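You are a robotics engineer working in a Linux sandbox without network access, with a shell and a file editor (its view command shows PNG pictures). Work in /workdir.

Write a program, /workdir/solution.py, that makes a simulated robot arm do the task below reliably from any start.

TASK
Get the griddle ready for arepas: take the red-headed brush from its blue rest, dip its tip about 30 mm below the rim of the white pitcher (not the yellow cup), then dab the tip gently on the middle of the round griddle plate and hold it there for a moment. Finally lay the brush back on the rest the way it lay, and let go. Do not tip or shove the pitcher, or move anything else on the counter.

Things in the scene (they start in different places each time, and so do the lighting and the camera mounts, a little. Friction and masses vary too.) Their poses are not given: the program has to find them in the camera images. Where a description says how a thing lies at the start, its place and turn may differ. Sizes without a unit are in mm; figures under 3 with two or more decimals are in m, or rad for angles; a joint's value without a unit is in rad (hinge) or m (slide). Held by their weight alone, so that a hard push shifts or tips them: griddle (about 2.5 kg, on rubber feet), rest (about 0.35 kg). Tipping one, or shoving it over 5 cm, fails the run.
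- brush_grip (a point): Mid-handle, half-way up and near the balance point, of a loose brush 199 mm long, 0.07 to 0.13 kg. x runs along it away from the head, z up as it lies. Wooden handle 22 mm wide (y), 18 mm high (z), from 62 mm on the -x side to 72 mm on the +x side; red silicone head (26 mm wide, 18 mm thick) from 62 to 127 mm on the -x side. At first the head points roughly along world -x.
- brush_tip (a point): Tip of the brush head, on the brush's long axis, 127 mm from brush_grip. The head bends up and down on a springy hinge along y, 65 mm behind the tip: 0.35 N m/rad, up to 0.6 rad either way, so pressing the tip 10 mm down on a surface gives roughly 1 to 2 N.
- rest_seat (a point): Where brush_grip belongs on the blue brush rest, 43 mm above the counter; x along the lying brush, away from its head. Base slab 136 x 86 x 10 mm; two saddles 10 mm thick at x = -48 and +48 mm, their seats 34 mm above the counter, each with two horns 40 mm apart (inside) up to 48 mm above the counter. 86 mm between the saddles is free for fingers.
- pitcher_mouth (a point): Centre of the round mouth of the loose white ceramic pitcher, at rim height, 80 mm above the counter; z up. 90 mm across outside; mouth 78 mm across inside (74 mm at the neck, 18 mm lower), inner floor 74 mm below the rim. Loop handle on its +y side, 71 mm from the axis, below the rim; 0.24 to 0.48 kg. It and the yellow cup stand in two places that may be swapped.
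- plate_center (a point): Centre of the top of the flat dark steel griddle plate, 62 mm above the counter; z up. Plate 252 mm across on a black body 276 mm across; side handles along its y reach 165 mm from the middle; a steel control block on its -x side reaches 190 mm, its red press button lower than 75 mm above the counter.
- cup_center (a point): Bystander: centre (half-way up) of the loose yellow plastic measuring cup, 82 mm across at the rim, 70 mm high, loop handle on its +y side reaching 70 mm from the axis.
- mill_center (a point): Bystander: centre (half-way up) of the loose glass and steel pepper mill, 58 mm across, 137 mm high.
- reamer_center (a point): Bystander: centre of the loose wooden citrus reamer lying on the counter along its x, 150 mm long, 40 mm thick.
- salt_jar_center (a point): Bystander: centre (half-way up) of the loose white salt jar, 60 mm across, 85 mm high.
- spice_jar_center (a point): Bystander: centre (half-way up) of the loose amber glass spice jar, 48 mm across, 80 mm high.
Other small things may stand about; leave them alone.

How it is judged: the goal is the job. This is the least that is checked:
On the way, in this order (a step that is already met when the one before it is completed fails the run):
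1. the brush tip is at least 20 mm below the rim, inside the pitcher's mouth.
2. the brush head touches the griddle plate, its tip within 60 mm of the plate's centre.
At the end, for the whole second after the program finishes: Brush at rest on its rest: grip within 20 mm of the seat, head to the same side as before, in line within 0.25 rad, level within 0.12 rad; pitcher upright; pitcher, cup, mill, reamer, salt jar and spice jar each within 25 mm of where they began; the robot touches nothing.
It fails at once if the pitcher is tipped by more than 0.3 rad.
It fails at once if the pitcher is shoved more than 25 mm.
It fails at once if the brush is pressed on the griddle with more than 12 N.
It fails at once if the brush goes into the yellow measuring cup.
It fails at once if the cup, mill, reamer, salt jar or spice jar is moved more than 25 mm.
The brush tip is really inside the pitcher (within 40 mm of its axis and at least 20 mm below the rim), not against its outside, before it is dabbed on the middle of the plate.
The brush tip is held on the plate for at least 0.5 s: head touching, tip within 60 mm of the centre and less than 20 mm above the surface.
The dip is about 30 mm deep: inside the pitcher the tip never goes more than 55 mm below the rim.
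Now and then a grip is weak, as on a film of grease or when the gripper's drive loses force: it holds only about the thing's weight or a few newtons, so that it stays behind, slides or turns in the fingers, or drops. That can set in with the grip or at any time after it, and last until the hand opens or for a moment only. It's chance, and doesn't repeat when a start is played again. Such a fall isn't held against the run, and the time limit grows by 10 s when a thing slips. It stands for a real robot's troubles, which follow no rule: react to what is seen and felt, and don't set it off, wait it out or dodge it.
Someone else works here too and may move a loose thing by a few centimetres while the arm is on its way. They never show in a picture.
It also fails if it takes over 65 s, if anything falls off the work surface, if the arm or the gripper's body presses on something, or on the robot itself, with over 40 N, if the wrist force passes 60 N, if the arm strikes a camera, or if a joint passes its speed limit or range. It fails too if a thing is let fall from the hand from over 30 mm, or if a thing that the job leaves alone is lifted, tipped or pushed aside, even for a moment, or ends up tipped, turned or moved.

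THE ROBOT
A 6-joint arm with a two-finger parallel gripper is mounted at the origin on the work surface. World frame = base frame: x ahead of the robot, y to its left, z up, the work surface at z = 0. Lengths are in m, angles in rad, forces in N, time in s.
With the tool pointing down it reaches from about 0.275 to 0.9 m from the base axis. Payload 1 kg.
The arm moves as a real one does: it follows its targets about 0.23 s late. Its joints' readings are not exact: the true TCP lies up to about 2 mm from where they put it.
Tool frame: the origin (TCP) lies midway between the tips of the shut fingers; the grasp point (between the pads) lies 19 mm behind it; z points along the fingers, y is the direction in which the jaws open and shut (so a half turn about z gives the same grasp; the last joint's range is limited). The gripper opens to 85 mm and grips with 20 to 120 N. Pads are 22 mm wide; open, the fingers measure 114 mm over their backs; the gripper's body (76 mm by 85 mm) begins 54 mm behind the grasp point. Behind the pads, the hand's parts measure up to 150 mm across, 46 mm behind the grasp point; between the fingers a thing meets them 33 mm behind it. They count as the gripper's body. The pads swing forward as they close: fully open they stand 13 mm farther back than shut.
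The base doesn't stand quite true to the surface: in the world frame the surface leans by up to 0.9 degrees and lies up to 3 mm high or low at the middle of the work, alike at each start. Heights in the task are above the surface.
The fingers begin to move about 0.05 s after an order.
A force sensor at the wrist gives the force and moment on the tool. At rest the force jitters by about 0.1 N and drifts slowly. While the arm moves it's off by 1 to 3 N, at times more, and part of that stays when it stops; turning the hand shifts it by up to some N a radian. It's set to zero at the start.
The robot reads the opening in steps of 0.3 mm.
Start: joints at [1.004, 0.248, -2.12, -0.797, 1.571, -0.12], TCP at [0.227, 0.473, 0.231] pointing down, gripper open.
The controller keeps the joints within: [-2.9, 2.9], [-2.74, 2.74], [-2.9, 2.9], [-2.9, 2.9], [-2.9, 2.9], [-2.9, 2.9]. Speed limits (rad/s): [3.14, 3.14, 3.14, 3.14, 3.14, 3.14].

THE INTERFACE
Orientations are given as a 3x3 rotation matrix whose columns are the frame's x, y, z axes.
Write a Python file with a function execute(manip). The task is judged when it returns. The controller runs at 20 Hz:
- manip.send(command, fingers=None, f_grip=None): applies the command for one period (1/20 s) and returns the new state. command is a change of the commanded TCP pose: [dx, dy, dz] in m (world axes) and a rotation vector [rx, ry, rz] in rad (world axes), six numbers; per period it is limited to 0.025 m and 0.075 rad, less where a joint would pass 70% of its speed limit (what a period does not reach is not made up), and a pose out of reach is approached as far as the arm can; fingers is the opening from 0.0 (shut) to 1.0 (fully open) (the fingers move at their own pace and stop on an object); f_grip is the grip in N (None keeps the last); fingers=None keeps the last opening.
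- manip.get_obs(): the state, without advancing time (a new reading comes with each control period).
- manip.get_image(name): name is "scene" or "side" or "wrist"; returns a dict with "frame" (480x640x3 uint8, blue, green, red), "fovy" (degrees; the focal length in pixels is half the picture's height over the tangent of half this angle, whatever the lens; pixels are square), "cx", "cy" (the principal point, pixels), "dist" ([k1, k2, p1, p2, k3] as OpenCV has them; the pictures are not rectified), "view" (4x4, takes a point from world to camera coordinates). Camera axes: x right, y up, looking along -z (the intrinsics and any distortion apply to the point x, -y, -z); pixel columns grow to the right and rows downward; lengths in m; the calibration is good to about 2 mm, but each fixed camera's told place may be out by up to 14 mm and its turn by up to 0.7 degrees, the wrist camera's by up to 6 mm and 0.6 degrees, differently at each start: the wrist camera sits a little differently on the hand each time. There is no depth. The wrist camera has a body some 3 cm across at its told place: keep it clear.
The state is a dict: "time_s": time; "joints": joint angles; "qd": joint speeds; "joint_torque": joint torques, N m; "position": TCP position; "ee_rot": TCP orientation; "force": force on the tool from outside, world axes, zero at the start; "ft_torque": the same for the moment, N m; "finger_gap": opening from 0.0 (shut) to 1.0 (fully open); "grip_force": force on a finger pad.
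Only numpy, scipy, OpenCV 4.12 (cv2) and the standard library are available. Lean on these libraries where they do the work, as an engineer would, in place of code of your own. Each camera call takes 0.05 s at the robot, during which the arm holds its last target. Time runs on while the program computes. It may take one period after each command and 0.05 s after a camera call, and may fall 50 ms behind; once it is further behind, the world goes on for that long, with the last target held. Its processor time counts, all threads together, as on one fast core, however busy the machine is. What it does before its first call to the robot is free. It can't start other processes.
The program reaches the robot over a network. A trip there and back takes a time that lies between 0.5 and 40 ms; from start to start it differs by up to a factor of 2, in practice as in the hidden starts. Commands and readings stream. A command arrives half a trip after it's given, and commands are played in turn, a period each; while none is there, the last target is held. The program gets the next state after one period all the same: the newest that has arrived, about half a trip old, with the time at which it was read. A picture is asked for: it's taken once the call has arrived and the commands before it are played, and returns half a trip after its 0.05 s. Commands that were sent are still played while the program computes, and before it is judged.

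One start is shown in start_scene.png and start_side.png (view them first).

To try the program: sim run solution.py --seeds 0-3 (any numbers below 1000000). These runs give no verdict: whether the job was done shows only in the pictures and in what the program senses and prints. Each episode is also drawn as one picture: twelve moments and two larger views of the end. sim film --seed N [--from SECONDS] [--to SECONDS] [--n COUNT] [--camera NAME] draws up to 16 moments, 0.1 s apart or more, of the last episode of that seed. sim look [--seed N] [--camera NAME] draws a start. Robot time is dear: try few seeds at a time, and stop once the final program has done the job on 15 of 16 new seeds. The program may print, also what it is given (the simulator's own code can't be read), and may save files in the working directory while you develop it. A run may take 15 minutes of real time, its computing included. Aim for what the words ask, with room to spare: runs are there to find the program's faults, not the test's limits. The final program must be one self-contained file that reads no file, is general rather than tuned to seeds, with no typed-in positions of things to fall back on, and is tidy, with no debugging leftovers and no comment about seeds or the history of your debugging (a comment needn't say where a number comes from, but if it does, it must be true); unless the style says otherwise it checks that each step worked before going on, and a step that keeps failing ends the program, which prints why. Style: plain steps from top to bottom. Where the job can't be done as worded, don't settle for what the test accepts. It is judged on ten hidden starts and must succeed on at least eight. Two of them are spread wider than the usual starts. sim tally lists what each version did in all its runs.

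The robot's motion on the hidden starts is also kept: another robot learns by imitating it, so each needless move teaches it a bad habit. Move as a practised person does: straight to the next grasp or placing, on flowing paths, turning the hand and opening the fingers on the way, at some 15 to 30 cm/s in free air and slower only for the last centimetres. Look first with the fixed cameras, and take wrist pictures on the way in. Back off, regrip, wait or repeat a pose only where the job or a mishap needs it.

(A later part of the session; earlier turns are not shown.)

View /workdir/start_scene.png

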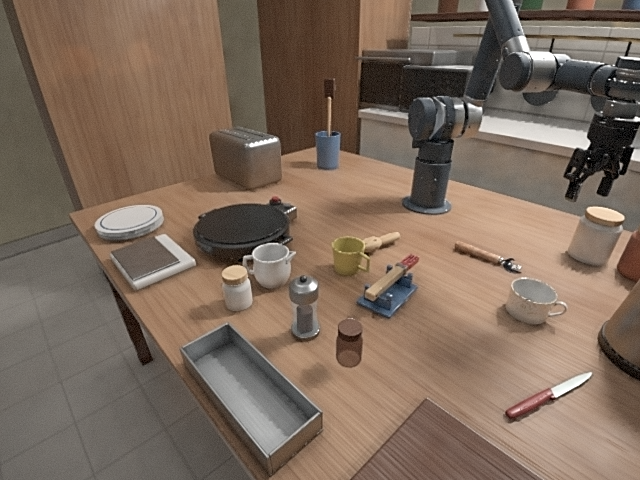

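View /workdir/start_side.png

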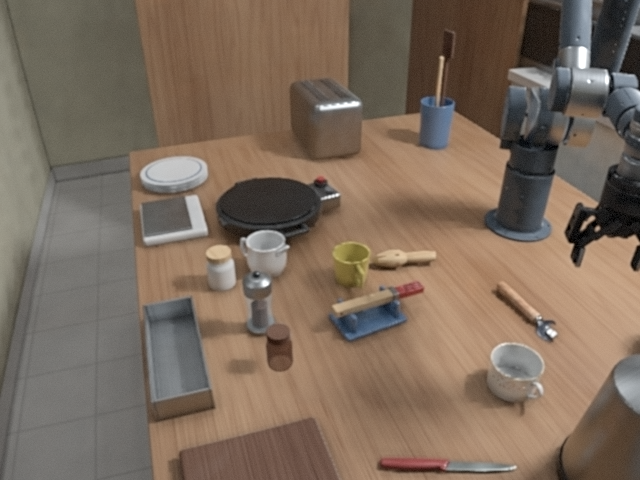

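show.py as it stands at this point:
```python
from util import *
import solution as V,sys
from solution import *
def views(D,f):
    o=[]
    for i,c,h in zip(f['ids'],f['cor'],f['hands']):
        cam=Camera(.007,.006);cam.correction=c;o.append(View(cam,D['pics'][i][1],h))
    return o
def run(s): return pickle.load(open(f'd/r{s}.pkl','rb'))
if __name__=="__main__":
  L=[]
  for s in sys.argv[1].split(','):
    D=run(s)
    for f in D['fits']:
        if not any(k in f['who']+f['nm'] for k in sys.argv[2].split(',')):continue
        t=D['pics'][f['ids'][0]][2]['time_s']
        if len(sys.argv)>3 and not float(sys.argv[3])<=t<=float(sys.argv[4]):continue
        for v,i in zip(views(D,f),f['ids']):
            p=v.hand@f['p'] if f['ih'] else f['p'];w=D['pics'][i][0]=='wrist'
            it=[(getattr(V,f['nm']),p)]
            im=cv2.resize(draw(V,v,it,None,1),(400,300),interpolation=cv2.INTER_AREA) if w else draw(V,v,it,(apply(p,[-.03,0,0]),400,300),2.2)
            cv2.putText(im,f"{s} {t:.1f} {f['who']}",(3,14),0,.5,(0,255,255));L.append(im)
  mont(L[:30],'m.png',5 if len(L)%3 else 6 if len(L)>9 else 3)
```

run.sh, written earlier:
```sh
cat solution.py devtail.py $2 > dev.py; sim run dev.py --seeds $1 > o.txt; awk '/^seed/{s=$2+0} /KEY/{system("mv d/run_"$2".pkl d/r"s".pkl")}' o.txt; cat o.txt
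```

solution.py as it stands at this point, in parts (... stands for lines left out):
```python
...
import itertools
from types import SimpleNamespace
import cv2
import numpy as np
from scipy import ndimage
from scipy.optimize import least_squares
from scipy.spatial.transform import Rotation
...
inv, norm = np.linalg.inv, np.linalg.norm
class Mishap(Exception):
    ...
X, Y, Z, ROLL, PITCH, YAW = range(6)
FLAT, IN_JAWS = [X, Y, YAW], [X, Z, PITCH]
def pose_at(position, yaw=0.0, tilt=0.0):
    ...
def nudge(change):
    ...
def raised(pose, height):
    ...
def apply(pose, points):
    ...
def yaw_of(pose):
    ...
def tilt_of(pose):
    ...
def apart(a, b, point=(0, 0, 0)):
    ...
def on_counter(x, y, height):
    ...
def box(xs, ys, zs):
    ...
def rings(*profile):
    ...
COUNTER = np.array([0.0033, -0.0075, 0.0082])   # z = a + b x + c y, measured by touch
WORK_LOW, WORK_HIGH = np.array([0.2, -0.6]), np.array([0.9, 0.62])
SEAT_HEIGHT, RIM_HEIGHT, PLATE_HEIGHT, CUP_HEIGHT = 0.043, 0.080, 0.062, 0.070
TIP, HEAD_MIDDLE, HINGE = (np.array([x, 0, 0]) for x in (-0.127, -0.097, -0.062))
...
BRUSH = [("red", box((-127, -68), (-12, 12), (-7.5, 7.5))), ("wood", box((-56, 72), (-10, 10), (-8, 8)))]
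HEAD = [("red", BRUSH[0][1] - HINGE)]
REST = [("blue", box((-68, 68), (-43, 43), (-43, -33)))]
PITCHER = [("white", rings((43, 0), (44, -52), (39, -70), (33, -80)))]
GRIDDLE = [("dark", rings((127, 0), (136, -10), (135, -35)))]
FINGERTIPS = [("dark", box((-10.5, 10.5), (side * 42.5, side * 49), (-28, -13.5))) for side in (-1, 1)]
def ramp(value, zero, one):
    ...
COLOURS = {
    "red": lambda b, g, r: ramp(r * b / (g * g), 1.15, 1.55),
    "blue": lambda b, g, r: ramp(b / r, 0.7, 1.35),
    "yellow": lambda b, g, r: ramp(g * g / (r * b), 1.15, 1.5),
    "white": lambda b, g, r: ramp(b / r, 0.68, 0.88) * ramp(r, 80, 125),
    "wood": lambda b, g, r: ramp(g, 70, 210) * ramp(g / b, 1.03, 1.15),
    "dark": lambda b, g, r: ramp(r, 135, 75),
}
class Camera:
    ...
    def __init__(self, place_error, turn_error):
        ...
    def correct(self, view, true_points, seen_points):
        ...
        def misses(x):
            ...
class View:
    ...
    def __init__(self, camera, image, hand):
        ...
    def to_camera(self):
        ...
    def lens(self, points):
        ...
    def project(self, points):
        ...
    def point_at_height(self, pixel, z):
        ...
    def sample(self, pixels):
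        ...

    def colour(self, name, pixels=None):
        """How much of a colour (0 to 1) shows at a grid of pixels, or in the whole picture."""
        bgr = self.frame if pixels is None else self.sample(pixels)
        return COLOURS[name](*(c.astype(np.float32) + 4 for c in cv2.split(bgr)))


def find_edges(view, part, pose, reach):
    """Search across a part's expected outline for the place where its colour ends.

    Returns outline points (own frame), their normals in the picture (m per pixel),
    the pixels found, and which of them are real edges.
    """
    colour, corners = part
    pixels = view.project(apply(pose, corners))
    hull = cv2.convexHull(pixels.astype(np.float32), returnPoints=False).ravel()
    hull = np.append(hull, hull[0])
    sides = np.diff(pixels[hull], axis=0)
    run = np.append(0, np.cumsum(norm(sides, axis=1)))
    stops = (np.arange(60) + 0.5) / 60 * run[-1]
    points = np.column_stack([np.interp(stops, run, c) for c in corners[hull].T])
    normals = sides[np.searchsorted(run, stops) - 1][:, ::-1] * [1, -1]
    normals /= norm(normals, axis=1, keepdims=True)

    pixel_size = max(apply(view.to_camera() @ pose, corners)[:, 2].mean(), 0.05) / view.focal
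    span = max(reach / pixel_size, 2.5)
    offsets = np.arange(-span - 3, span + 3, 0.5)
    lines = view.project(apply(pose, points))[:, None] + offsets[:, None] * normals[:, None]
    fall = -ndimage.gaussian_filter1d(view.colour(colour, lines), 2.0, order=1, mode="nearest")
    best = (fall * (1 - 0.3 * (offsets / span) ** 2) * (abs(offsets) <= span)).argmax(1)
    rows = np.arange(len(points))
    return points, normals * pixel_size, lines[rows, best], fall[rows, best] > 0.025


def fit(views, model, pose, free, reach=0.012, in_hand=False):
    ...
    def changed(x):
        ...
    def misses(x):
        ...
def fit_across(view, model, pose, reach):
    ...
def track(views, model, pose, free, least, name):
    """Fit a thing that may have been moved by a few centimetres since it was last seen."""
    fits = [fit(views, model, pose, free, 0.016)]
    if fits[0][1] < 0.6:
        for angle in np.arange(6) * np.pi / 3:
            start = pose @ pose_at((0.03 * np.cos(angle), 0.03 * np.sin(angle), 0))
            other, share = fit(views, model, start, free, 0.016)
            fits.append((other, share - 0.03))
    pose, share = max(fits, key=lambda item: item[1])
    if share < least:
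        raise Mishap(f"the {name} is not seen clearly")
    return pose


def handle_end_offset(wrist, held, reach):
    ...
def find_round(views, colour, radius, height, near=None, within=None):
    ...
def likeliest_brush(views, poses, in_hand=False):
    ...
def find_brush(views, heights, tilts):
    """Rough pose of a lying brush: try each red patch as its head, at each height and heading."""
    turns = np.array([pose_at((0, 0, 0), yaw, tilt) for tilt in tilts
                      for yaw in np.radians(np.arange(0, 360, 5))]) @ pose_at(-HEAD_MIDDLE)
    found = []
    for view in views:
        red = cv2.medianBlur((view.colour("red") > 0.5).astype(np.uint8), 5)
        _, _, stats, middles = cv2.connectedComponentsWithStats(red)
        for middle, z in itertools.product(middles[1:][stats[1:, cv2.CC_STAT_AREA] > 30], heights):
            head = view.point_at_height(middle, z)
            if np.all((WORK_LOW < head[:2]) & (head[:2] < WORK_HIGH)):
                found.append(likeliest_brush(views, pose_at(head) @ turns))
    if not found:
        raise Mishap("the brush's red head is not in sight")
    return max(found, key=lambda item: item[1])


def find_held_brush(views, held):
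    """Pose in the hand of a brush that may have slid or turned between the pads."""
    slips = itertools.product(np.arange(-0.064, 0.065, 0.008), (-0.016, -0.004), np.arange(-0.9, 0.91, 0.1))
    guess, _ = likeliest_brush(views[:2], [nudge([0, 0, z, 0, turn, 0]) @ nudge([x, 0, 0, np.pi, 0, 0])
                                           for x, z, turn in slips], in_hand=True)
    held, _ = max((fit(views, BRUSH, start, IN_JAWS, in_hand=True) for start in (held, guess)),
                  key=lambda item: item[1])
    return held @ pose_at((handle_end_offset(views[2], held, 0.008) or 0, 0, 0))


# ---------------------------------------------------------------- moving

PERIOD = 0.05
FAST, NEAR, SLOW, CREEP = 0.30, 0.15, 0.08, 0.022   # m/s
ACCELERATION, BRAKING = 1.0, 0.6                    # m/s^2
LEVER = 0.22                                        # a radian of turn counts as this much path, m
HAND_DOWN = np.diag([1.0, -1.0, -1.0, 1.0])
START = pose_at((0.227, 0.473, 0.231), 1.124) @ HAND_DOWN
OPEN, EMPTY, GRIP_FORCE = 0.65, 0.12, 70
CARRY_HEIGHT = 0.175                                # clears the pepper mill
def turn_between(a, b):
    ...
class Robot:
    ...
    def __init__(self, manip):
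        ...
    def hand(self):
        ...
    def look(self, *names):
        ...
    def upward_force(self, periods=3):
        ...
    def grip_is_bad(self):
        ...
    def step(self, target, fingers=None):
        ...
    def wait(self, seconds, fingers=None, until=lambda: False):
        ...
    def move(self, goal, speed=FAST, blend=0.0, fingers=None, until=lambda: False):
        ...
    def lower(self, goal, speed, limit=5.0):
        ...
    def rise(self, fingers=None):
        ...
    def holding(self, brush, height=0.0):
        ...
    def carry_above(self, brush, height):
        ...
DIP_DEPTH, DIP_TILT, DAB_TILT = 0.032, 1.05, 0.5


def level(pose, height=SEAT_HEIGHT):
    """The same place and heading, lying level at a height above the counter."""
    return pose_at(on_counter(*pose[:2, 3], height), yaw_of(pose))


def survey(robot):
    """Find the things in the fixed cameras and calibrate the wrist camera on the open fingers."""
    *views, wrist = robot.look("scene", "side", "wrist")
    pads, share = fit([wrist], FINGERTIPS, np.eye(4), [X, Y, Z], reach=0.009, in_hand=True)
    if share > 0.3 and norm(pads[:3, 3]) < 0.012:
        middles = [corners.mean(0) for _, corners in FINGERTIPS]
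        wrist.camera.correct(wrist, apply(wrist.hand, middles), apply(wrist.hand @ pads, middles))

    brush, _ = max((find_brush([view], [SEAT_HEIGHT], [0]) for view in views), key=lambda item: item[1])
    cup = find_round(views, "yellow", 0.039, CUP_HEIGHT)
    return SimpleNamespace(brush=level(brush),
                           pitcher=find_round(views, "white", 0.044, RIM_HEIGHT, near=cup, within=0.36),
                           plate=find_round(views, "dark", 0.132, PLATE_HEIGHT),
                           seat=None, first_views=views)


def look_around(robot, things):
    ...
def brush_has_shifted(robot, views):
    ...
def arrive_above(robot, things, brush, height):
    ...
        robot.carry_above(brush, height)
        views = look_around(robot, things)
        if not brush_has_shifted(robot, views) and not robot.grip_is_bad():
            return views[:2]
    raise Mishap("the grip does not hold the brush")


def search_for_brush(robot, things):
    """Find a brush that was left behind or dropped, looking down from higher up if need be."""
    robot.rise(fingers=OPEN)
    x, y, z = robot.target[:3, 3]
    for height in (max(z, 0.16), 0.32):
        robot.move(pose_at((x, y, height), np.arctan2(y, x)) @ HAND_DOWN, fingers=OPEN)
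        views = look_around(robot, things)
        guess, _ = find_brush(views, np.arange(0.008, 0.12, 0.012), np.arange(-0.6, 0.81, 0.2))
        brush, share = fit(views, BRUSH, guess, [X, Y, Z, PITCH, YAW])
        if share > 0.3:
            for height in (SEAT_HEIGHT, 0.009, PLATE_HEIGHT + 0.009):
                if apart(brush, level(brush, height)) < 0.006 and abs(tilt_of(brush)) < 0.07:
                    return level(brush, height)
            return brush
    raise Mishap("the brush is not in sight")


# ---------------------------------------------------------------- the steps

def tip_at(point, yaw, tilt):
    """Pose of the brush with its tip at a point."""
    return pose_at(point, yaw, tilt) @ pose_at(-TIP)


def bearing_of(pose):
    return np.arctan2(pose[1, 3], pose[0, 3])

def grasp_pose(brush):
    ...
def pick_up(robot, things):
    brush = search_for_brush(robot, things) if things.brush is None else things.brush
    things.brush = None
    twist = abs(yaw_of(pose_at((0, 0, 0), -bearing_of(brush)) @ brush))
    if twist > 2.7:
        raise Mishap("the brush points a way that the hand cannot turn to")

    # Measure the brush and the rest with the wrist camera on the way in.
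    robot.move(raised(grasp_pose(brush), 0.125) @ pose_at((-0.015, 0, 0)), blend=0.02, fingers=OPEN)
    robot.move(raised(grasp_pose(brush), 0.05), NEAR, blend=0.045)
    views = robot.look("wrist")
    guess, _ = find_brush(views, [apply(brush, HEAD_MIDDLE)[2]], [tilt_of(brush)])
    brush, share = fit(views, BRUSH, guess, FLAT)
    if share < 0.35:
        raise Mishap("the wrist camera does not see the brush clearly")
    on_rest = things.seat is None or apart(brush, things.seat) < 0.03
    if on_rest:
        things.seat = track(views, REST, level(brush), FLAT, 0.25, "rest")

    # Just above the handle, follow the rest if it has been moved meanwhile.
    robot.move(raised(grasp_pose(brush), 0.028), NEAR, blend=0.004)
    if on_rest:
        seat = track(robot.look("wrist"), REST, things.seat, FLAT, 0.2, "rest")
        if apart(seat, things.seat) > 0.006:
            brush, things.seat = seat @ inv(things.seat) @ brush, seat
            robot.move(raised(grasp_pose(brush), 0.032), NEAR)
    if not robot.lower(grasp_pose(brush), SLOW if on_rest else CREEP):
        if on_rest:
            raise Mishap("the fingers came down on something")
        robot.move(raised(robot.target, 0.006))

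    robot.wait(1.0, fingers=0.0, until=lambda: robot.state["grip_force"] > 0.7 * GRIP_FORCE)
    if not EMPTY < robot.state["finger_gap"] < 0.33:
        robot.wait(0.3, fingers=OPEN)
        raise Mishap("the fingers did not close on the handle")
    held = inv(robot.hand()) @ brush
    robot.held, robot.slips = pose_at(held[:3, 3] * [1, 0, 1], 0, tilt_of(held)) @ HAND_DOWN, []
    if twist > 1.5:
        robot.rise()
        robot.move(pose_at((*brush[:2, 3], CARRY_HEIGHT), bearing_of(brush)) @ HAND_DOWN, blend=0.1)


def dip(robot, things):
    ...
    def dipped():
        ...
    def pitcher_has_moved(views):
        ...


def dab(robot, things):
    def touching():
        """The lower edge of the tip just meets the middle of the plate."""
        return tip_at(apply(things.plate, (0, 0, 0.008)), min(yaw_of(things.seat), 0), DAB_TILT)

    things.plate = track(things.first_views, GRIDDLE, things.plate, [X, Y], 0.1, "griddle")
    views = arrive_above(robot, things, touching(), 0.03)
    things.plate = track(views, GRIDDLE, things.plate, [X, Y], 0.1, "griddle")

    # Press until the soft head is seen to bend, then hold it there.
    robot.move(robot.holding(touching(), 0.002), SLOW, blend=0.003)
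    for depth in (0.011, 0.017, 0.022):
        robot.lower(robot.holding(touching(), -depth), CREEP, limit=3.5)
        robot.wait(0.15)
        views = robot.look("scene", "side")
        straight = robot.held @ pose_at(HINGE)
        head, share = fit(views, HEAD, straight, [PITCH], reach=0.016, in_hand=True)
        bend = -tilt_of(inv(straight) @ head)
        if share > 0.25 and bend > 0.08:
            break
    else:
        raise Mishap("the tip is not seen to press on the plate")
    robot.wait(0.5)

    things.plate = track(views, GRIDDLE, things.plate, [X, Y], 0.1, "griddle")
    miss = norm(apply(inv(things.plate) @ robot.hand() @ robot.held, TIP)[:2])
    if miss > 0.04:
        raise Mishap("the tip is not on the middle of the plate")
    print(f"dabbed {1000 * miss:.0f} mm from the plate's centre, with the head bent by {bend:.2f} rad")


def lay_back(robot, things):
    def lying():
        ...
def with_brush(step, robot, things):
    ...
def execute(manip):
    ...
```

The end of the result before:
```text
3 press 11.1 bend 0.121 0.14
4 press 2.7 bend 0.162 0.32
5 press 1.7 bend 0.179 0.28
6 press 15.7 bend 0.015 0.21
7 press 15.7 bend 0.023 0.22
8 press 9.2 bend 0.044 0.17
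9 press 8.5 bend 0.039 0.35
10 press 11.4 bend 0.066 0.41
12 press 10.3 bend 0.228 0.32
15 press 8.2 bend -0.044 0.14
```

```bash
cd /workdir; cat > t8.py <<'E'
from show import *
L=[]
for s in (3,4,5,6,7,8,9,10,12,15):
    D=run(s);GG=[f for f in D['fits'] if f['nm']=='GRIDDLE']
    b=[f for f in D['fits'] if f['who']=='pick_up'][-1];t=D['pics'][b['ids'][0]][2]['time_s']
    o=next(l[0] for l in D['log'] if l[0]['time_s']>t and l[0]['grip_force']>49);T=pose_at(o['position']);T[:3,:3]=o['ee_rot']
    h=inv(T)@b['p'];held=pose_at(h[:3,3]*[1,0,1],0,tilt_of(h))@HAND_DOWN;st=held@pose_at(HINGE)
    for G in GG[-2:]:
        vs=views(D,G)
        hd,q=fit(vs,HEAD,st,IN_JAWS,.016,True);tip=apply(vs[0].hand@st,TIP-HINGE)
        print(s,'press',round(1000*(G['p'][2,3]+.008-tip[2]),1),'bend',round(-tilt_of(inv(st)@hd),3),round(q,2),[(round(a.turn,2),round(a.share,2),round(1000*(a.seen-a.expected)[2],1)) for a in (fit_across(v,HEAD,v.hand@st,.012) for v in vs)])
        if s in(3,4,5,6,9,15):L+=[draw(V,v,[(BRUSH,v.hand@held)],(apply(v.hand@st,(-.01,0,0)),400,220),6) for v in vs]
mont(L,'m.png',4)
E
python3 t8.py | sed 's/np.float64//g'
```

View /workdir/m.png

```text
3 press -37.0 bend -0.001 0.5 [((0.09), (0.42), (1.6)), ((0.01), (0.52), (3.9))]
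3 press 11.1 bend 0.114 0.25 [((-0.02), (0.42), (-4.4)), ((0.06), (0.35), (-2.4))]
4 press -36.9 bend 0.175 0.42 [((0.01), (0.5), (0.8)), ((-0.07), (0.48), (-0.3))]
4 press 2.7 bend 0.277 0.35 [((-0.04), (0.48), (-5.3)), ((-0.04), (0.57), (-6.7))]
5 press -38.9 bend 0.14 0.4 [((0.08), (0.58), (2.2)), ((-0.09), (0.47), (-1.6))]
5 press 1.7 bend 0.019 0.46 [((0.09), (0.5), (-8.0)), ((-0.02), (0.48), (5.2))]
6 press -41.8 bend -0.081 0.38 [((0.13), (0.7), (-1.2)), ((0.09), (0.5), (2.1))]
6 press 15.7 bend 0.215 0.35 [((-0.2), (0.58), (-1.2)), ((-0.01), (0.42), (-4.0))]
7 press -41.3 bend 0.157 0.38 [((0.09), (0.55), (0.1)), ((-0.07), (0.6), (1.7))]
7 press 15.7 bend 0.241 0.45 [((-0.18), (0.48), (10.7)), ((-0.25), (0.53), (-2.2))]
8 press -41.5 bend -0.01 0.51 [((0.08), (0.47), (-1.6)), ((0.05), (0.57), (-2.3))]
8 press 9.2 bend 0.276 0.37 [((-0.26), (0.53), (-1.3)), ((-0.21), (0.53), (-3.1))]
9 press -39.9 bend 0.102 0.3 [((0.06), (0.45), (-4.2)), ((-0.0), (0.52), (-3.4))]
9 press 8.5 bend 0.189 0.45 [((-0.16), (0.5), (-3.0)), ((-0.15), (0.55), (-0.2))]
10 press -38.8 bend -0.035 0.47 [((0.19), (0.62), (0.1)), ((-0.02), (0.47), (-0.6))]
10 press 11.4 bend 0.141 0.52 [((-0.18), (0.58), (1.1)), ((-0.13), (0.5), (0.8))]
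12 press -37.5 bend 0.137 0.5 [((0.04), (0.38), (-1.0)), ((-0.08), (0.48), (-0.6))]
12 press 10.3 bend 0.298 0.35 [((0.04), (0.4), (10.5)), ((-0.18), (0.57), (1.6))]
15 press -40.8 bend 0.127 0.36 [((0.01), (0.35), (-1.9)), ((-0.02), (0.55), (-4.7))]
15 press 8.2 bend 0.167 0.38 [((0.01), (0.43), (7.6)), ((-0.12), (0.55), (-2.8))]
```

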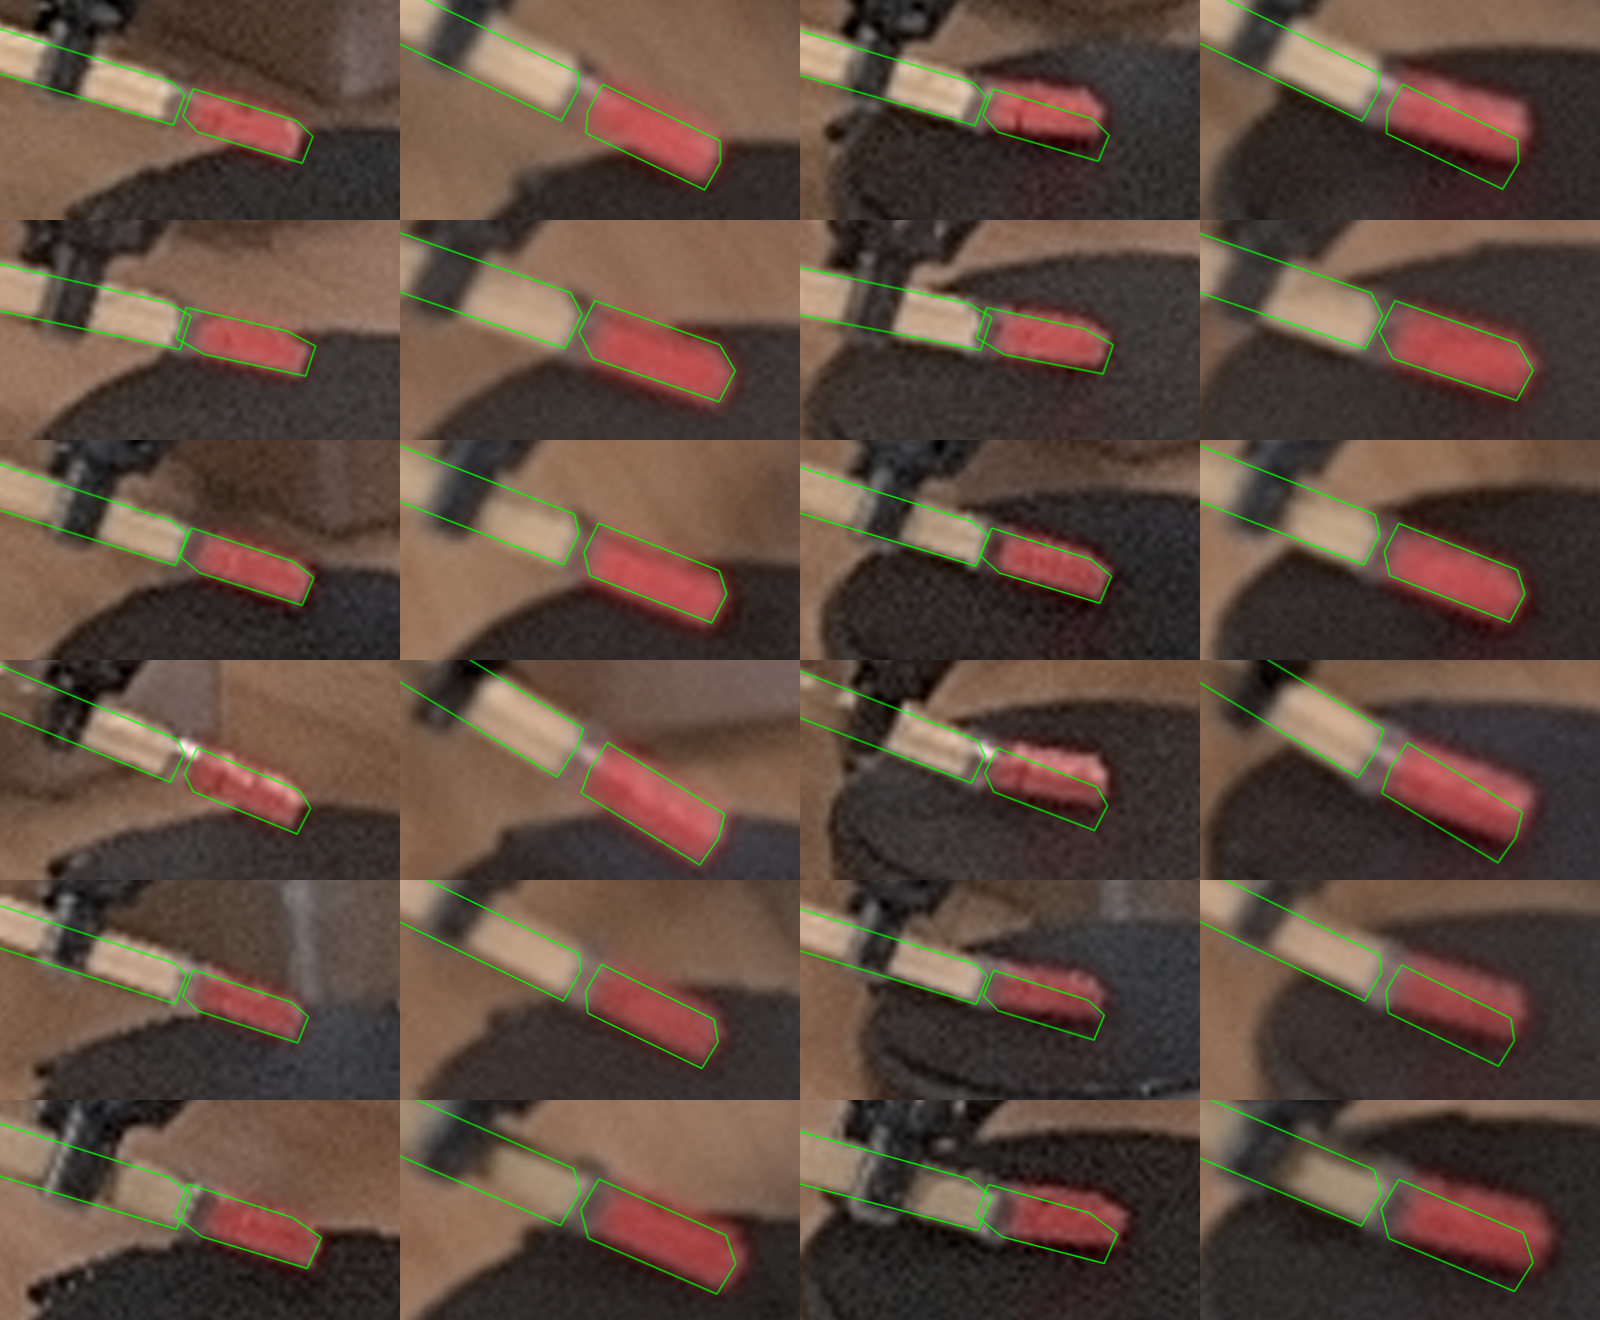

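```bash
cd /workdir; sed -i 's|"red": lambda b, g, r: .*|"red": lambda b, g, r: np.minimum(ramp(r * b / (g * g), 1.15, 1.5), ramp(r - g, 15, 85)),|' solution.py
sed -i 's/st,IN_JAWS,.016/st,[PITCH],.016/; s/,\[(round(a.turn.*$/,[(round(a.turn,3),round(a.share,2)) for a in (fit_across(v,BRUSH,v.hand@held,.012) for v in vs)])/' t8.py; python3 t8.py | sed 's/np.float64//g'
```

```text
3 press -37.0 bend 0.042 0.72 [((0.009), (0.82)), ((0.013), (0.78))]
3 press 11.1 bend 0.235 0.79 [((-0.055), (0.63)), ((-0.035), (0.68))]
4 press -36.9 bend -0.016 0.55 [((0.013), (0.76)), ((0.004), (0.73))]
4 press 2.7 bend 0.041 0.71 [((-0.016), (0.78)), ((-0.02), (0.8))]
5 press -38.9 bend 0.011 0.78 [((0.008), (0.85)), ((0.011), (0.78))]
5 press 1.7 bend 0.008 0.72 [((0.002), (0.82)), ((0.008), (0.83))]
6 press -41.8 bend 0.039 0.74 [((-0.007), (0.71)), ((-0.004), (0.79))]
6 press 15.7 bend 0.222 0.96 [((-0.071), (0.62)), ((-0.053), (0.58))]
7 press -41.3 bend 0.029 0.55 [((-0.065), (0.53)), ((-0.037), (0.6))]
7 press 15.7 bend 0.205 0.77 [((-0.111), (0.45)), ((-0.096), (0.54))]
8 press -41.5 bend 0.018 0.62 [((-0.012), (0.75)), ((-0.02), (0.72))]
8 press 9.2 bend 0.207 0.88 [((-0.089), (0.56)), ((-0.078), (0.66))]
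9 press -39.9 bend 0.048 0.76 [((0.025), (0.79)), ((0.005), (0.78))]
9 press 8.5 bend 0.235 0.81 [((-0.041), (0.66)), ((-0.046), (0.72))]
10 press -38.8 bend 0.028 0.93 [((0.022), (0.82)), ((0.01), (0.88))]
10 press 11.4 bend 0.215 0.94 [((-0.045), (0.72)), ((-0.039), (0.78))]
12 press -37.5 bend 0.08 0.52 [((0.002), (0.67)), ((-0.004), (0.59))]
12 press 10.3 bend 0.291 0.62 [((-0.081), (0.55)), ((-0.097), (0.55))]
15 press -40.8 bend 0.068 0.6 [((0.008), (0.77)), ((0.007), (0.65))]
15 press 8.2 bend 0.166 0.69 [((-0.043), (0.62)), ((-0.038), (0.65))]
```

```bash
cd /workdir; python3 - <<'E'
s=open('solution.py').read()
def rep(a,b):
    global s
    assert s.count(a)==1,(a,s.count(a));s=s.replace(a,b)
rep('''        straight = robot.held @ pose_at(HINGE)
        head, share = fit(views, HEAD, straight, [PITCH], reach=0.016, in_hand=True)
        bend = -tilt_of(inv(straight) @ head)
        if share > 0.25 and bend > 0.08:
''','''        bend = head_bend(views, robot.held) - unbent
        if bend > 0.08:
''')
rep('''    # Press until the soft''','''    unbent = head_bend(views, robot.held)

    # Press until the soft''')
rep('''0.1, "griddle")

    unbent''','''0.1, "griddle")
    unbent''')
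rep('''    held, _ = max((fit(views, BRUSH, start, IN_JAWS, in_hand=True) for start in (held, guess)),
                  key=lambda item: item[1])
''','''    held, share = best_of(fit(views, BRUSH, start, IN_JAWS, in_hand=True) for start in (held, guess))
    if share < 0.2:
        raise Mishap("the brush is not seen in the hand")
''')
rep('''# ---------------------------------------------------------------- moving''','''def head_bend(views, held):
    """How far the held brush's head looks bent upward on its hinge."""
    straight = held @ pose_at(HINGE)
    head, _ = fit(views, HEAD, straight, [PITCH], reach=0.016, in_hand=True)
    return -tilt_of(inv(straight) @ head)


# ---------------------------------------------------------------- moving''')
rep("def find_edges(",'''def best_of(scored):
    """The (pose, score) pair with the highest score."""
    return max(scored, key=lambda pair: pair[1])


def find_edges(''')
rep("max(fits, key=lambda item: item[1])","best_of(fits)");rep("max(found, key=lambda item: item[1])","best_of(found)")
rep('''    brush, _ = max((find_brush([view], [SEAT_HEIGHT], [0]) for view in views), key=lambda item: item[1])
''','')
rep("brush=level(brush),","brush=find_resting_brush(views),")
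rep("def survey(",'''def find_resting_brush(views):
    """Rough pose of the brush on its rest, from cameras that need not agree yet."""
    brush, _ = best_of(find_brush([view], [SEAT_HEIGHT], [0]) for view in views)
    return level(brush)


def survey(''')
a=s.index("def search_for_brush");b=s.index("# ---------------------------------------------------------------- the steps")
s=s[:a]+'''def search_for_brush(robot, things):
    """Find a brush that was left behind or dropped, looking down from higher up if need be."""
    robot.rise(fingers=OPEN)
    x, y, z = robot.target[:3, 3]
    for height in (max(z, 0.15), 0.32):
        robot.move(pose_at((x, y, height), yaw_of(robot.target)) @ HAND_DOWN, fingers=OPEN)
        views = look_around(robot, things)
        if things.seat is None:
            return find_resting_brush(views[1:2])
        guess, _ = find_brush(views, np.arange(0.008, 0.12, 0.012), np.arange(-0.6, 0.81, 0.2))
        brush, share = fit(views, BRUSH, guess, [X, Y, Z, PITCH, YAW])
        if share > 0.33:
            break
    else:
        raise Mishap("the brush is not in sight")
    for support in (SEAT_HEIGHT, 0.009, PLATE_HEIGHT + 0.009):
        if apart(brush, level(brush, support)) < 0.006 and abs(tilt_of(brush)) < 0.07:
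            return level(brush, support)
    return brush


'''+s[b:]
rep('''cannot turn to")
''','''cannot turn to")
    untwisted = pose_at((*brush[:2, 3], CARRY_HEIGHT), bearing_of(brush)) @ HAND_DOWN
    if twist > 1.5:
        robot.move(untwisted, blend=0.1)
''')
rep("robot.move(pose_at((*brush[:2, 3], CARRY_HEIGHT), bearing_of(brush)) @ HAND_DOWN, blend=0.1)","robot.move(untwisted, blend=0.1)")
rep('''    if share < 0.35:
        raise Mishap("the wrist''','''    if share < 0.45:
        raise Mishap("the wrist''')
open('solution.py','w').write(s)
E
python3 - <<'E'
from show import *
for s in range(18):
    d=load(s)
    class M:
        get_obs=lambda s:d['obs'];get_image=lambda s,n:d[n]
    t=survey(Robot(M()));print(s,t.brush[:2,3].round(3),round(yaw_of(t.brush),2),t.pitcher[:2,3].round(3),t.plate[:2,3].round(3))
E
bash run.sh 100-105 | grep -v -e FINGERT -e KEY -e 'track REST' -e drawn
```

```text
0 [0.492 0.434] 0.35 [0.528 0.043] [ 0.58  -0.336]
1 [0.523 0.383] -0.35 [0.548 0.096] [ 0.546 -0.122]
2 [0.622 0.284] 0.44 [0.535 0.078] [ 0.596 -0.204]
3 [0.659 0.245] -0.26 [0.417 0.048] [ 0.546 -0.303]
4 [0.529 0.27 ] 0.52 [0.437 0.051] [ 0.596 -0.155]
5 [0.554 0.426] -0.09 [0.576 0.001] [ 0.563 -0.27 ]
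6 [0.535 0.426] -0.44 [ 0.706 -0.004] [ 0.431 -0.204]
7 [0.587 0.384] 0.52 [0.47  0.077] [ 0.53  -0.171]
8 [0.495 0.331] -0.17 [0.595 0.043] [ 0.48  -0.221]
9 [0.5   0.388] -0.17 [0.632 0.179] [ 0.53 -0.27]
10 [0.568 0.342] -0.35 [0.527 0.184] [ 0.563 -0.204]
11 [0.516 0.332] 0.26 [ 0.503 -0.037] [ 0.48  -0.287]
12 [0.565 0.36 ] 0.0 [0.398 0.199] [ 0.546 -0.089]
13 [0.447 0.362] 0.0 [0.512 0.099] [ 0.497 -0.204]
14 [0.631 0.263] -0.26 [0.645 0.13 ] [ 0.53  -0.303]
15 [0.553 0.174] -0.17 [0.666 0.07 ] [ 0.53  -0.072]
16 [0.584 0.402] 0.17 [0.485 0.026] [ 0.596 -0.237]
17 [0.473 0.289] 0.09 [0.636 0.059] [ 0.53  -0.237]
seed 100: ran (19.05 s, 0.46 s of it while the program computed)
  peaks (forces smoothed over 0.04 s; joint_speed as a share of its limit): {'wrist_N': 2.89, 'joint_speed': 0.34}
  printed:
      2.17 pick_up BRUSH n1 q=0.85 at [608.2 302.4  44.3] y0.53 t0.00 d [3.7 1.9 0. ]
      6.47 across1 q=0.77 [ 5.4 -7.6] -0.006
      6.53 across1 q=0.63 [-2.4 -1.7] -0.025
      6.47 across2 q=0.69 [-2.1  1.9] 0.005
      6.53 across2 q=0.62 [-5.5  9.8] 0.025
      6.47 track PITCHER n2 q=0.72 [629.4 -32. ] y0.00 d [-2.   0.3]
      7.13 track PITCHER n2 q=0.71 [629.6 -31.4] y0.00 d [0.2 0.6]
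      8.03 track PITCHER n2 q=0.64 [630.3 -30.4] y0.00 d [0.7 0.9]
      8.03 across2 q=0.47 [-1.   1.5] 0.006
      8.09 across2 q=0.52 [-0.6  1.3] 0.029
    dipped 30 mm deep, 7 mm from the pitcher's axis
      0.06 track GRIDDLE n2 q=0.54 [ 459.6 -198.3] y0.00 d [ -4.4 -10.8]
      10.76 across2 q=0.62 [ 3.7 -4.4] 0.005
      10.82 across2 q=0.68 [ 2.7 -2.6] 0.007
      10.76 track GRIDDLE n2 q=0.47 [ 465.2 -194.8] y0.00 d [5.6 3.5]
      10.76 head_bend HEAD n2 q=0.54 at [-63.    0.  -15.2] y0.00 t0.06 d [0. 0. 0.]
      12.18 head_bend HEAD n2 q=0.77 at [-63.    0.  -15.2] y0.00 t0.20 d [0. 0. 0.]
      12.18 track GRIDDLE n2 q=0.47 [ 464.6 -197.5] y0.00 d [-0.5 -2.7]
    dabbed 3 mm from the plate's centre, with the head bent by 0.14 rad
      15.47 across2 q=0.34 [-1.5 -1.6] -0.019
      15.54 across2 q=0.52 [-0.1  0.1] 0.006
      17.59 lay_back BRUSH n3 q=0.75 at [604.2 298.4  44.7] y0.48 t0.01 d [-2.8  0.6 -1.3]
    laid the brush 2 mm from its seat
seed 101: ran (19.02 s, 0.61 s of it while the program computed)
  peaks (forces smoothed over 0.04 s; joint_speed as a share of its limit): {'wrist_N': 4.28, 'joint_speed': 0.35}
  printed:
      2.32 pick_up BRUSH n1 q=0.84 at [571.7 275.   44.2] y-0.10 t0.00 d [ 3.6 -0.3  0. ]
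      5.82 across1 q=0.65 [0.5 3.6] -0.021
      5.88 across1 q=0.50 [-2.5 -7.1] 0.003
      5.82 across2 q=0.72 [-3.1  3.2] 0.003
      5.88 across2 q=0.84 [-1.9  4.3] 0.002
      5.82 track PITCHER n2 q=0.65 [481.2 147. ] y0.00 d [-5.4  1. ]
      6.48 track PITCHER n2 q=0.65 [481.4 147.4] y0.00 d [0.2 0.4]
      7.38 track PITCHER n2 q=0.61 [481.4 147.6] y0.00 d [0.  0.2]
      7.38 across2 q=0.66 [-1.9  0.4] 0.001
      7.43 across2 q=0.70 [-1.  2.] 0.002
    dipped 30 mm deep, 8 mm from the pitcher's axis
      0.06 track GRIDDLE n2 q=0.43 [ 481.2 -244.4] y0.00 d [-15.8 -23.9]
      10.35 across2 q=0.78 [-5.6 -5.4] 0.006
      10.41 across2 q=0.72 [-0.5 -2.2] 0.011
      10.35 track GRIDDLE n2 q=0.49 [ 483.3 -239.8] y0.00 d [2.1 4.6]
      10.35 head_bend HEAD n2 q=0.68 at [-62.6   0.  -14.7] y0.00 t0.03 d [0. 0. 0.]
      11.75 head_bend HEAD n2 q=0.83 at [-62.6   0.  -14.7] y0.00 t0.20 d [0. 0. 0.]
      11.75 track GRIDDLE n2 q=0.49 [ 481.9 -242.5] y0.00 d [-1.4 -2.7]
    dabbed 3 mm from the plate's centre, with the head bent by 0.17 rad
      15.29 across2 q=0.51 [1.4 1.4] 0.008
      15.36 across2 q=0.80 [0.9 0.3] 0.002
      17.51 lay_back BRUSH n3 q=0.78 at [570.1 274.4  44.7] y-0.10 t0.01 d [ 0.3  3.5 -1.1]
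    laid the brush 3 mm from its seat
seed 102: ran (18.96 s, 0.56 s of it while the program computed)
  peaks (forces smoothed over 0.04 s; joint_speed as a share of its limit): {'wrist_N': 4.21, 'joint_speed': 0.43}; upsets: ['griddle was moved 26 mm at 10.0 s']
  printed:
      1.92 pick_up BRUSH n1 q=0.85 at [484.1 290.4  45.1] y0.46 t0.00 d [4.  0.6 0. ]
      5.80 across1 q=0.65 [ 2.  -6.9] -0.044
      5.86 across1 q=0.65 [ -5.3 -15.7] -0.014
      5.80 across2 q=0.69 [-2.3 11.7] -0.0
      5.86 across2 q=0.74 [-2.   6.8] 0.002
      5.80 track PITCHER n2 q=0.65 [464.6 140.6] y0.00 d [ 3.6 16. ]
      6.47 track PITCHER n2 q=0.68 [465.3 141.3] y0.00 d [0.7 0.7]
      7.45 track PITCHER n2 q=0.64 [464.8 140.9] y0.00 d [-0.5 -0.4]
      7.45 across2 q=0.55 [-0.8  3.3] 0.002
      7.52 across2 q=0.57 [-1.3  3.2] 0.005
    dipped 31 mm deep, 9 mm from the pitcher's axis
      0.06 track GRIDDLE n2 q=0.38 [ 535.2 -222.3] y0.00 d [-11.3 -18.3]
      10.43 across2 q=0.79 [-1.8 -0.8] 0.014
      10.50 across2 q=0.79 [ 1.5 -5.4] 0.004
      10.43 track GRIDDLE n2 q=0.44 [ 511.9 -210.5] y0.00 d [-23.3  11.9]
      10.43 head_bend HEAD n2 q=0.68 at [-62.9   0.  -15.4] y0.00 t0.03 d [0. 0. 0.]
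      11.94 head_bend HEAD n2 q=0.78 at [-62.9   0.  -15.4] y0.00 t0.22 d [0. 0. 0.]
      11.94 track GRIDDLE n2 q=0.46 [ 511.7 -212.4] y0.00 d [-0.1 -2. ]
    dabbed 2 mm from the plate's centre, with the head bent by 0.19 rad
      15.32 across2 q=0.48 [ 1.7 -3.7] 0.006
      15.38 across2 q=0.58 [ 0.1 -0.9] 0.005
      17.42 lay_back BRUSH n3 q=0.72 at [483.1 289.4  45.2] y0.41 t0.02 d [ 0.3  4.5 -2.2]
    laid the brush 2 mm from its seat
seed 103: ran (20.19 s, 0.73 s of it while the program computed)
  peaks (forces smoothed over 0.04 s; joint_speed as a share of its limit): {'wrist_N': 3.38, 'joint_speed': 0.31}; upsets: ['griddle was moved 18 mm at 10.5 s']
  printed:
      2.07 pick_up BRUSH n1 q=0.85 at [520.  420.8  45.9] y-0.27 t0.00 d [ 3.2 -3.5  0. ]
      6.46 across1 q=0.63 [-4.  -7.6] -0.005
      6.52 across1 q=0.82 [16.3  0. ] 0.004
      6.46 across2 q=0.90 [ 3.5 13.6] -0.001
      6.52 across2 q=0.78 [-6.7  5.7] -0.012
      6.46 track PITCHER n2 q=0.53 [610.9   7.8] y0.00 d [  4.8 -11.3]
      7.22 track PITCHER n2 q=0.48 [614.9  10. ] y0.00 d [4.  2.1]
      8.17 track PITCHER n2 q=0.47 [611.3   9.9] y0.00 d [-3.6 -0. ]
      8.17 across2 q=0.72 [-1.7  1.3] 0.009
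      8.22 across2 q=0.75 [-2.   0.9] 0.001
    dipped 30 mm deep, 6 mm from the pitcher's axis
      0.06 track GRIDDLE n2 q=0.33 [ 405.4 -205.6] y0.00 d [ -9.1 -18.1]
      10.93 across2 q=0.72 [ 4.4 -4.2] 0.019
      10.99 across2 q=0.74 [ 4.6 -1.1] 0.011
      10.93 track GRIDDLE n2 q=0.38 [ 405.4 -225.9] y0.00 d [  0.  -20.3]
      10.93 head_bend HEAD n2 q=0.49 at [-62.3   0.  -15.1] y0.00 t0.05 d [0. 0. 0.]
      12.39 head_bend HEAD n2 q=0.78 at [-62.3   0.  -15.1] y0.00 t0.26 d [0. 0. 0.]
      12.39 track GRIDDLE n2 q=0.34 [ 405.4 -226.7] y0.00 d [ 0.  -0.7]
    dabbed 1 mm from the plate's centre, with the head bent by 0.21 rad
      16.48 across2 q=0.48 [5.2 1.3] 0.011
      16.53 across2 q=0.87 [ 6.  -1.3] 0.001
      18.68 lay_back BRUSH n3 q=0.79 at [516.3 418.4  47.3] y-0.25 t0.02 d [-0.8  4.5 -0.8]
    laid the brush 4 mm from its seat
seed 104: ran (18.85 s, 0.6 s of it while the program computed)
  peaks (forces smoothed over 0.04 s; joint_speed as a share of its limit): {'wrist_N': 3.22, 'joint_speed': 0.33}
  printed:
      2.32 pick_up BRUSH n1 q=0.86 at [578.2 262.5  44.3] y-0.12 t0.00 d [ 3.5 -2.7  0. ]
      6.15 across1 q=0.62 [7.6 1.3] -0.002
      6.21 across1 q=0.73 [14.2 -6.1] 0.003
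      6.15 across2 q=0.72 [-1.4  4.1] 0.002
      6.21 across2 q=0.84 [-2.7  1.7] -0.005
      6.15 track PITCHER n2 q=0.78 [595.8  75.1] y0.00 d [ 7.3 -0.1]
      6.81 track PITCHER n2 q=0.74 [596.1  76. ] y0.00 d [0.3 0.8]
      7.69 track PITCHER n2 q=0.69 [595.8  75.5] y0.00 d [-0.3 -0.5]
      7.69 across2 q=0.68 [-2.   1.7] 0.007
      7.76 across2 q=0.74 [-1.   0.8] -0.005
    dipped 30 mm deep, 8 mm from the pitcher's axis
      0.06 track GRIDDLE n2 q=0.42 [ 553.2 -188.9] y0.00 d [  6.7 -17.9]
      10.38 across2 q=0.71 [ 0.8 -5.4] 0.01
      10.44 across2 q=0.82 [ 2.1 -3.8] -0.003
      10.38 track GRIDDLE n2 q=0.33 [ 556.8 -185. ] y0.00 d [3.6 3.9]
      10.38 head_bend HEAD n2 q=0.65 at [-62.4   0.  -15.2] y0.00 t0.06 d [0. 0. 0.]
      11.78 head_bend HEAD n2 q=0.83 at [-62.4   0.  -15.2] y0.00 t0.23 d [0. 0. 0.]
      11.78 track GRIDDLE n2 q=0.37 [ 555.5 -186. ] y0.00 d [-1.3 -1. ]
    dabbed 2 mm from the plate's centre, with the head bent by 0.17 rad
      15.17 across2 q=0.53 [2.8 0.4] 0.014
      15.22 across2 q=0.83 [ 3.3 -1.9] -0.005
      17.37 lay_back BRUSH n3 q=0.80 at [573.7 260.6  44.4] y-0.14 t0.01 d [-1.2  4.3 -1. ]
    laid the brush 3 mm from its seat
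seed 105: ran (19.19 s, 0.78 s of it while the program computed)
  peaks (forces smoothed over 0.04 s; joint_speed as a share of its limit): {'wrist_N': 5.79, 'joint_speed': 0.5}; upsets: ['griddle was moved 29 mm at 10.3 s']
  printed:
      2.22 pick_up BRUSH n1 q=0.84 at [502.4 223.5  44.4] y-0.02 t0.00 d [ 4.2 -2.4  0. ]
      6.06 across1 q=0.63 [  3.7 -18.2] -0.013
      6.12 across1 q=0.52 [ 5.1 -6.8] 0.018
      6.06 across2 q=0.73 [-2.7  5.9] -0.014
      6.12 across2 q=0.53 [0.5 6.4] 0.037
      6.06 track PITCHER n2 q=0.63 [457.8  32. ] y0.00 d [17.6  8.2]
      6.78 track PITCHER n2 q=0.57 [458.6  32.9] y0.00 d [0.8 0.8]
      7.66 track PITCHER n2 q=0.53 [457.5  31.8] y0.00 d [-1.1 -1.1]
      7.66 across2 q=0.47 [-1.   1.8] -0.001
      7.72 across2 q=0.56 [-0.2  1.9] 0.002
    dipped 30 mm deep, 9 mm from the pitcher's axis
      0.06 track GRIDDLE n2 q=0.53 [ 587.  -207.7] y0.00 d [ -9.  -20.2]
      10.53 across2 q=0.67 [-1.6 -1.8] 0.012
      10.59 across2 q=0.68 [ 3.  -1.7] 0.001
      10.53 track GRIDDLE n2 q=0.48 [ 610.8 -187. ] y0.00 d [23.8 20.7]
      10.53 head_bend HEAD n2 q=0.64 at [-62.7   0.  -14.8] y0.00 t0.02 d [0. 0. 0.]
      12.03 head_bend HEAD n2 q=0.84 at [-62.7   0.  -14.8] y0.00 t0.19 d [0. 0. 0.]
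      12.03 track GRIDDLE n2 q=0.49 [ 610.2 -188.1] y0.00 d [-0.6 -1.1]
    dabbed 2 mm from the plate's centre, with the head bent by 0.17 rad
      15.42 across2 q=0.40 [ 4.6 -0.5] 0.018
      15.48 across2 q=0.75 [ 3.6 -1.1] 0.003
      17.68 lay_back BRUSH n3 q=0.75 at [494.2 224.2  44.9] y-0.04 t0.02 d [-3.2  3.6 -1.8]
    laid the brush 4 mm from its seat
6 run
```

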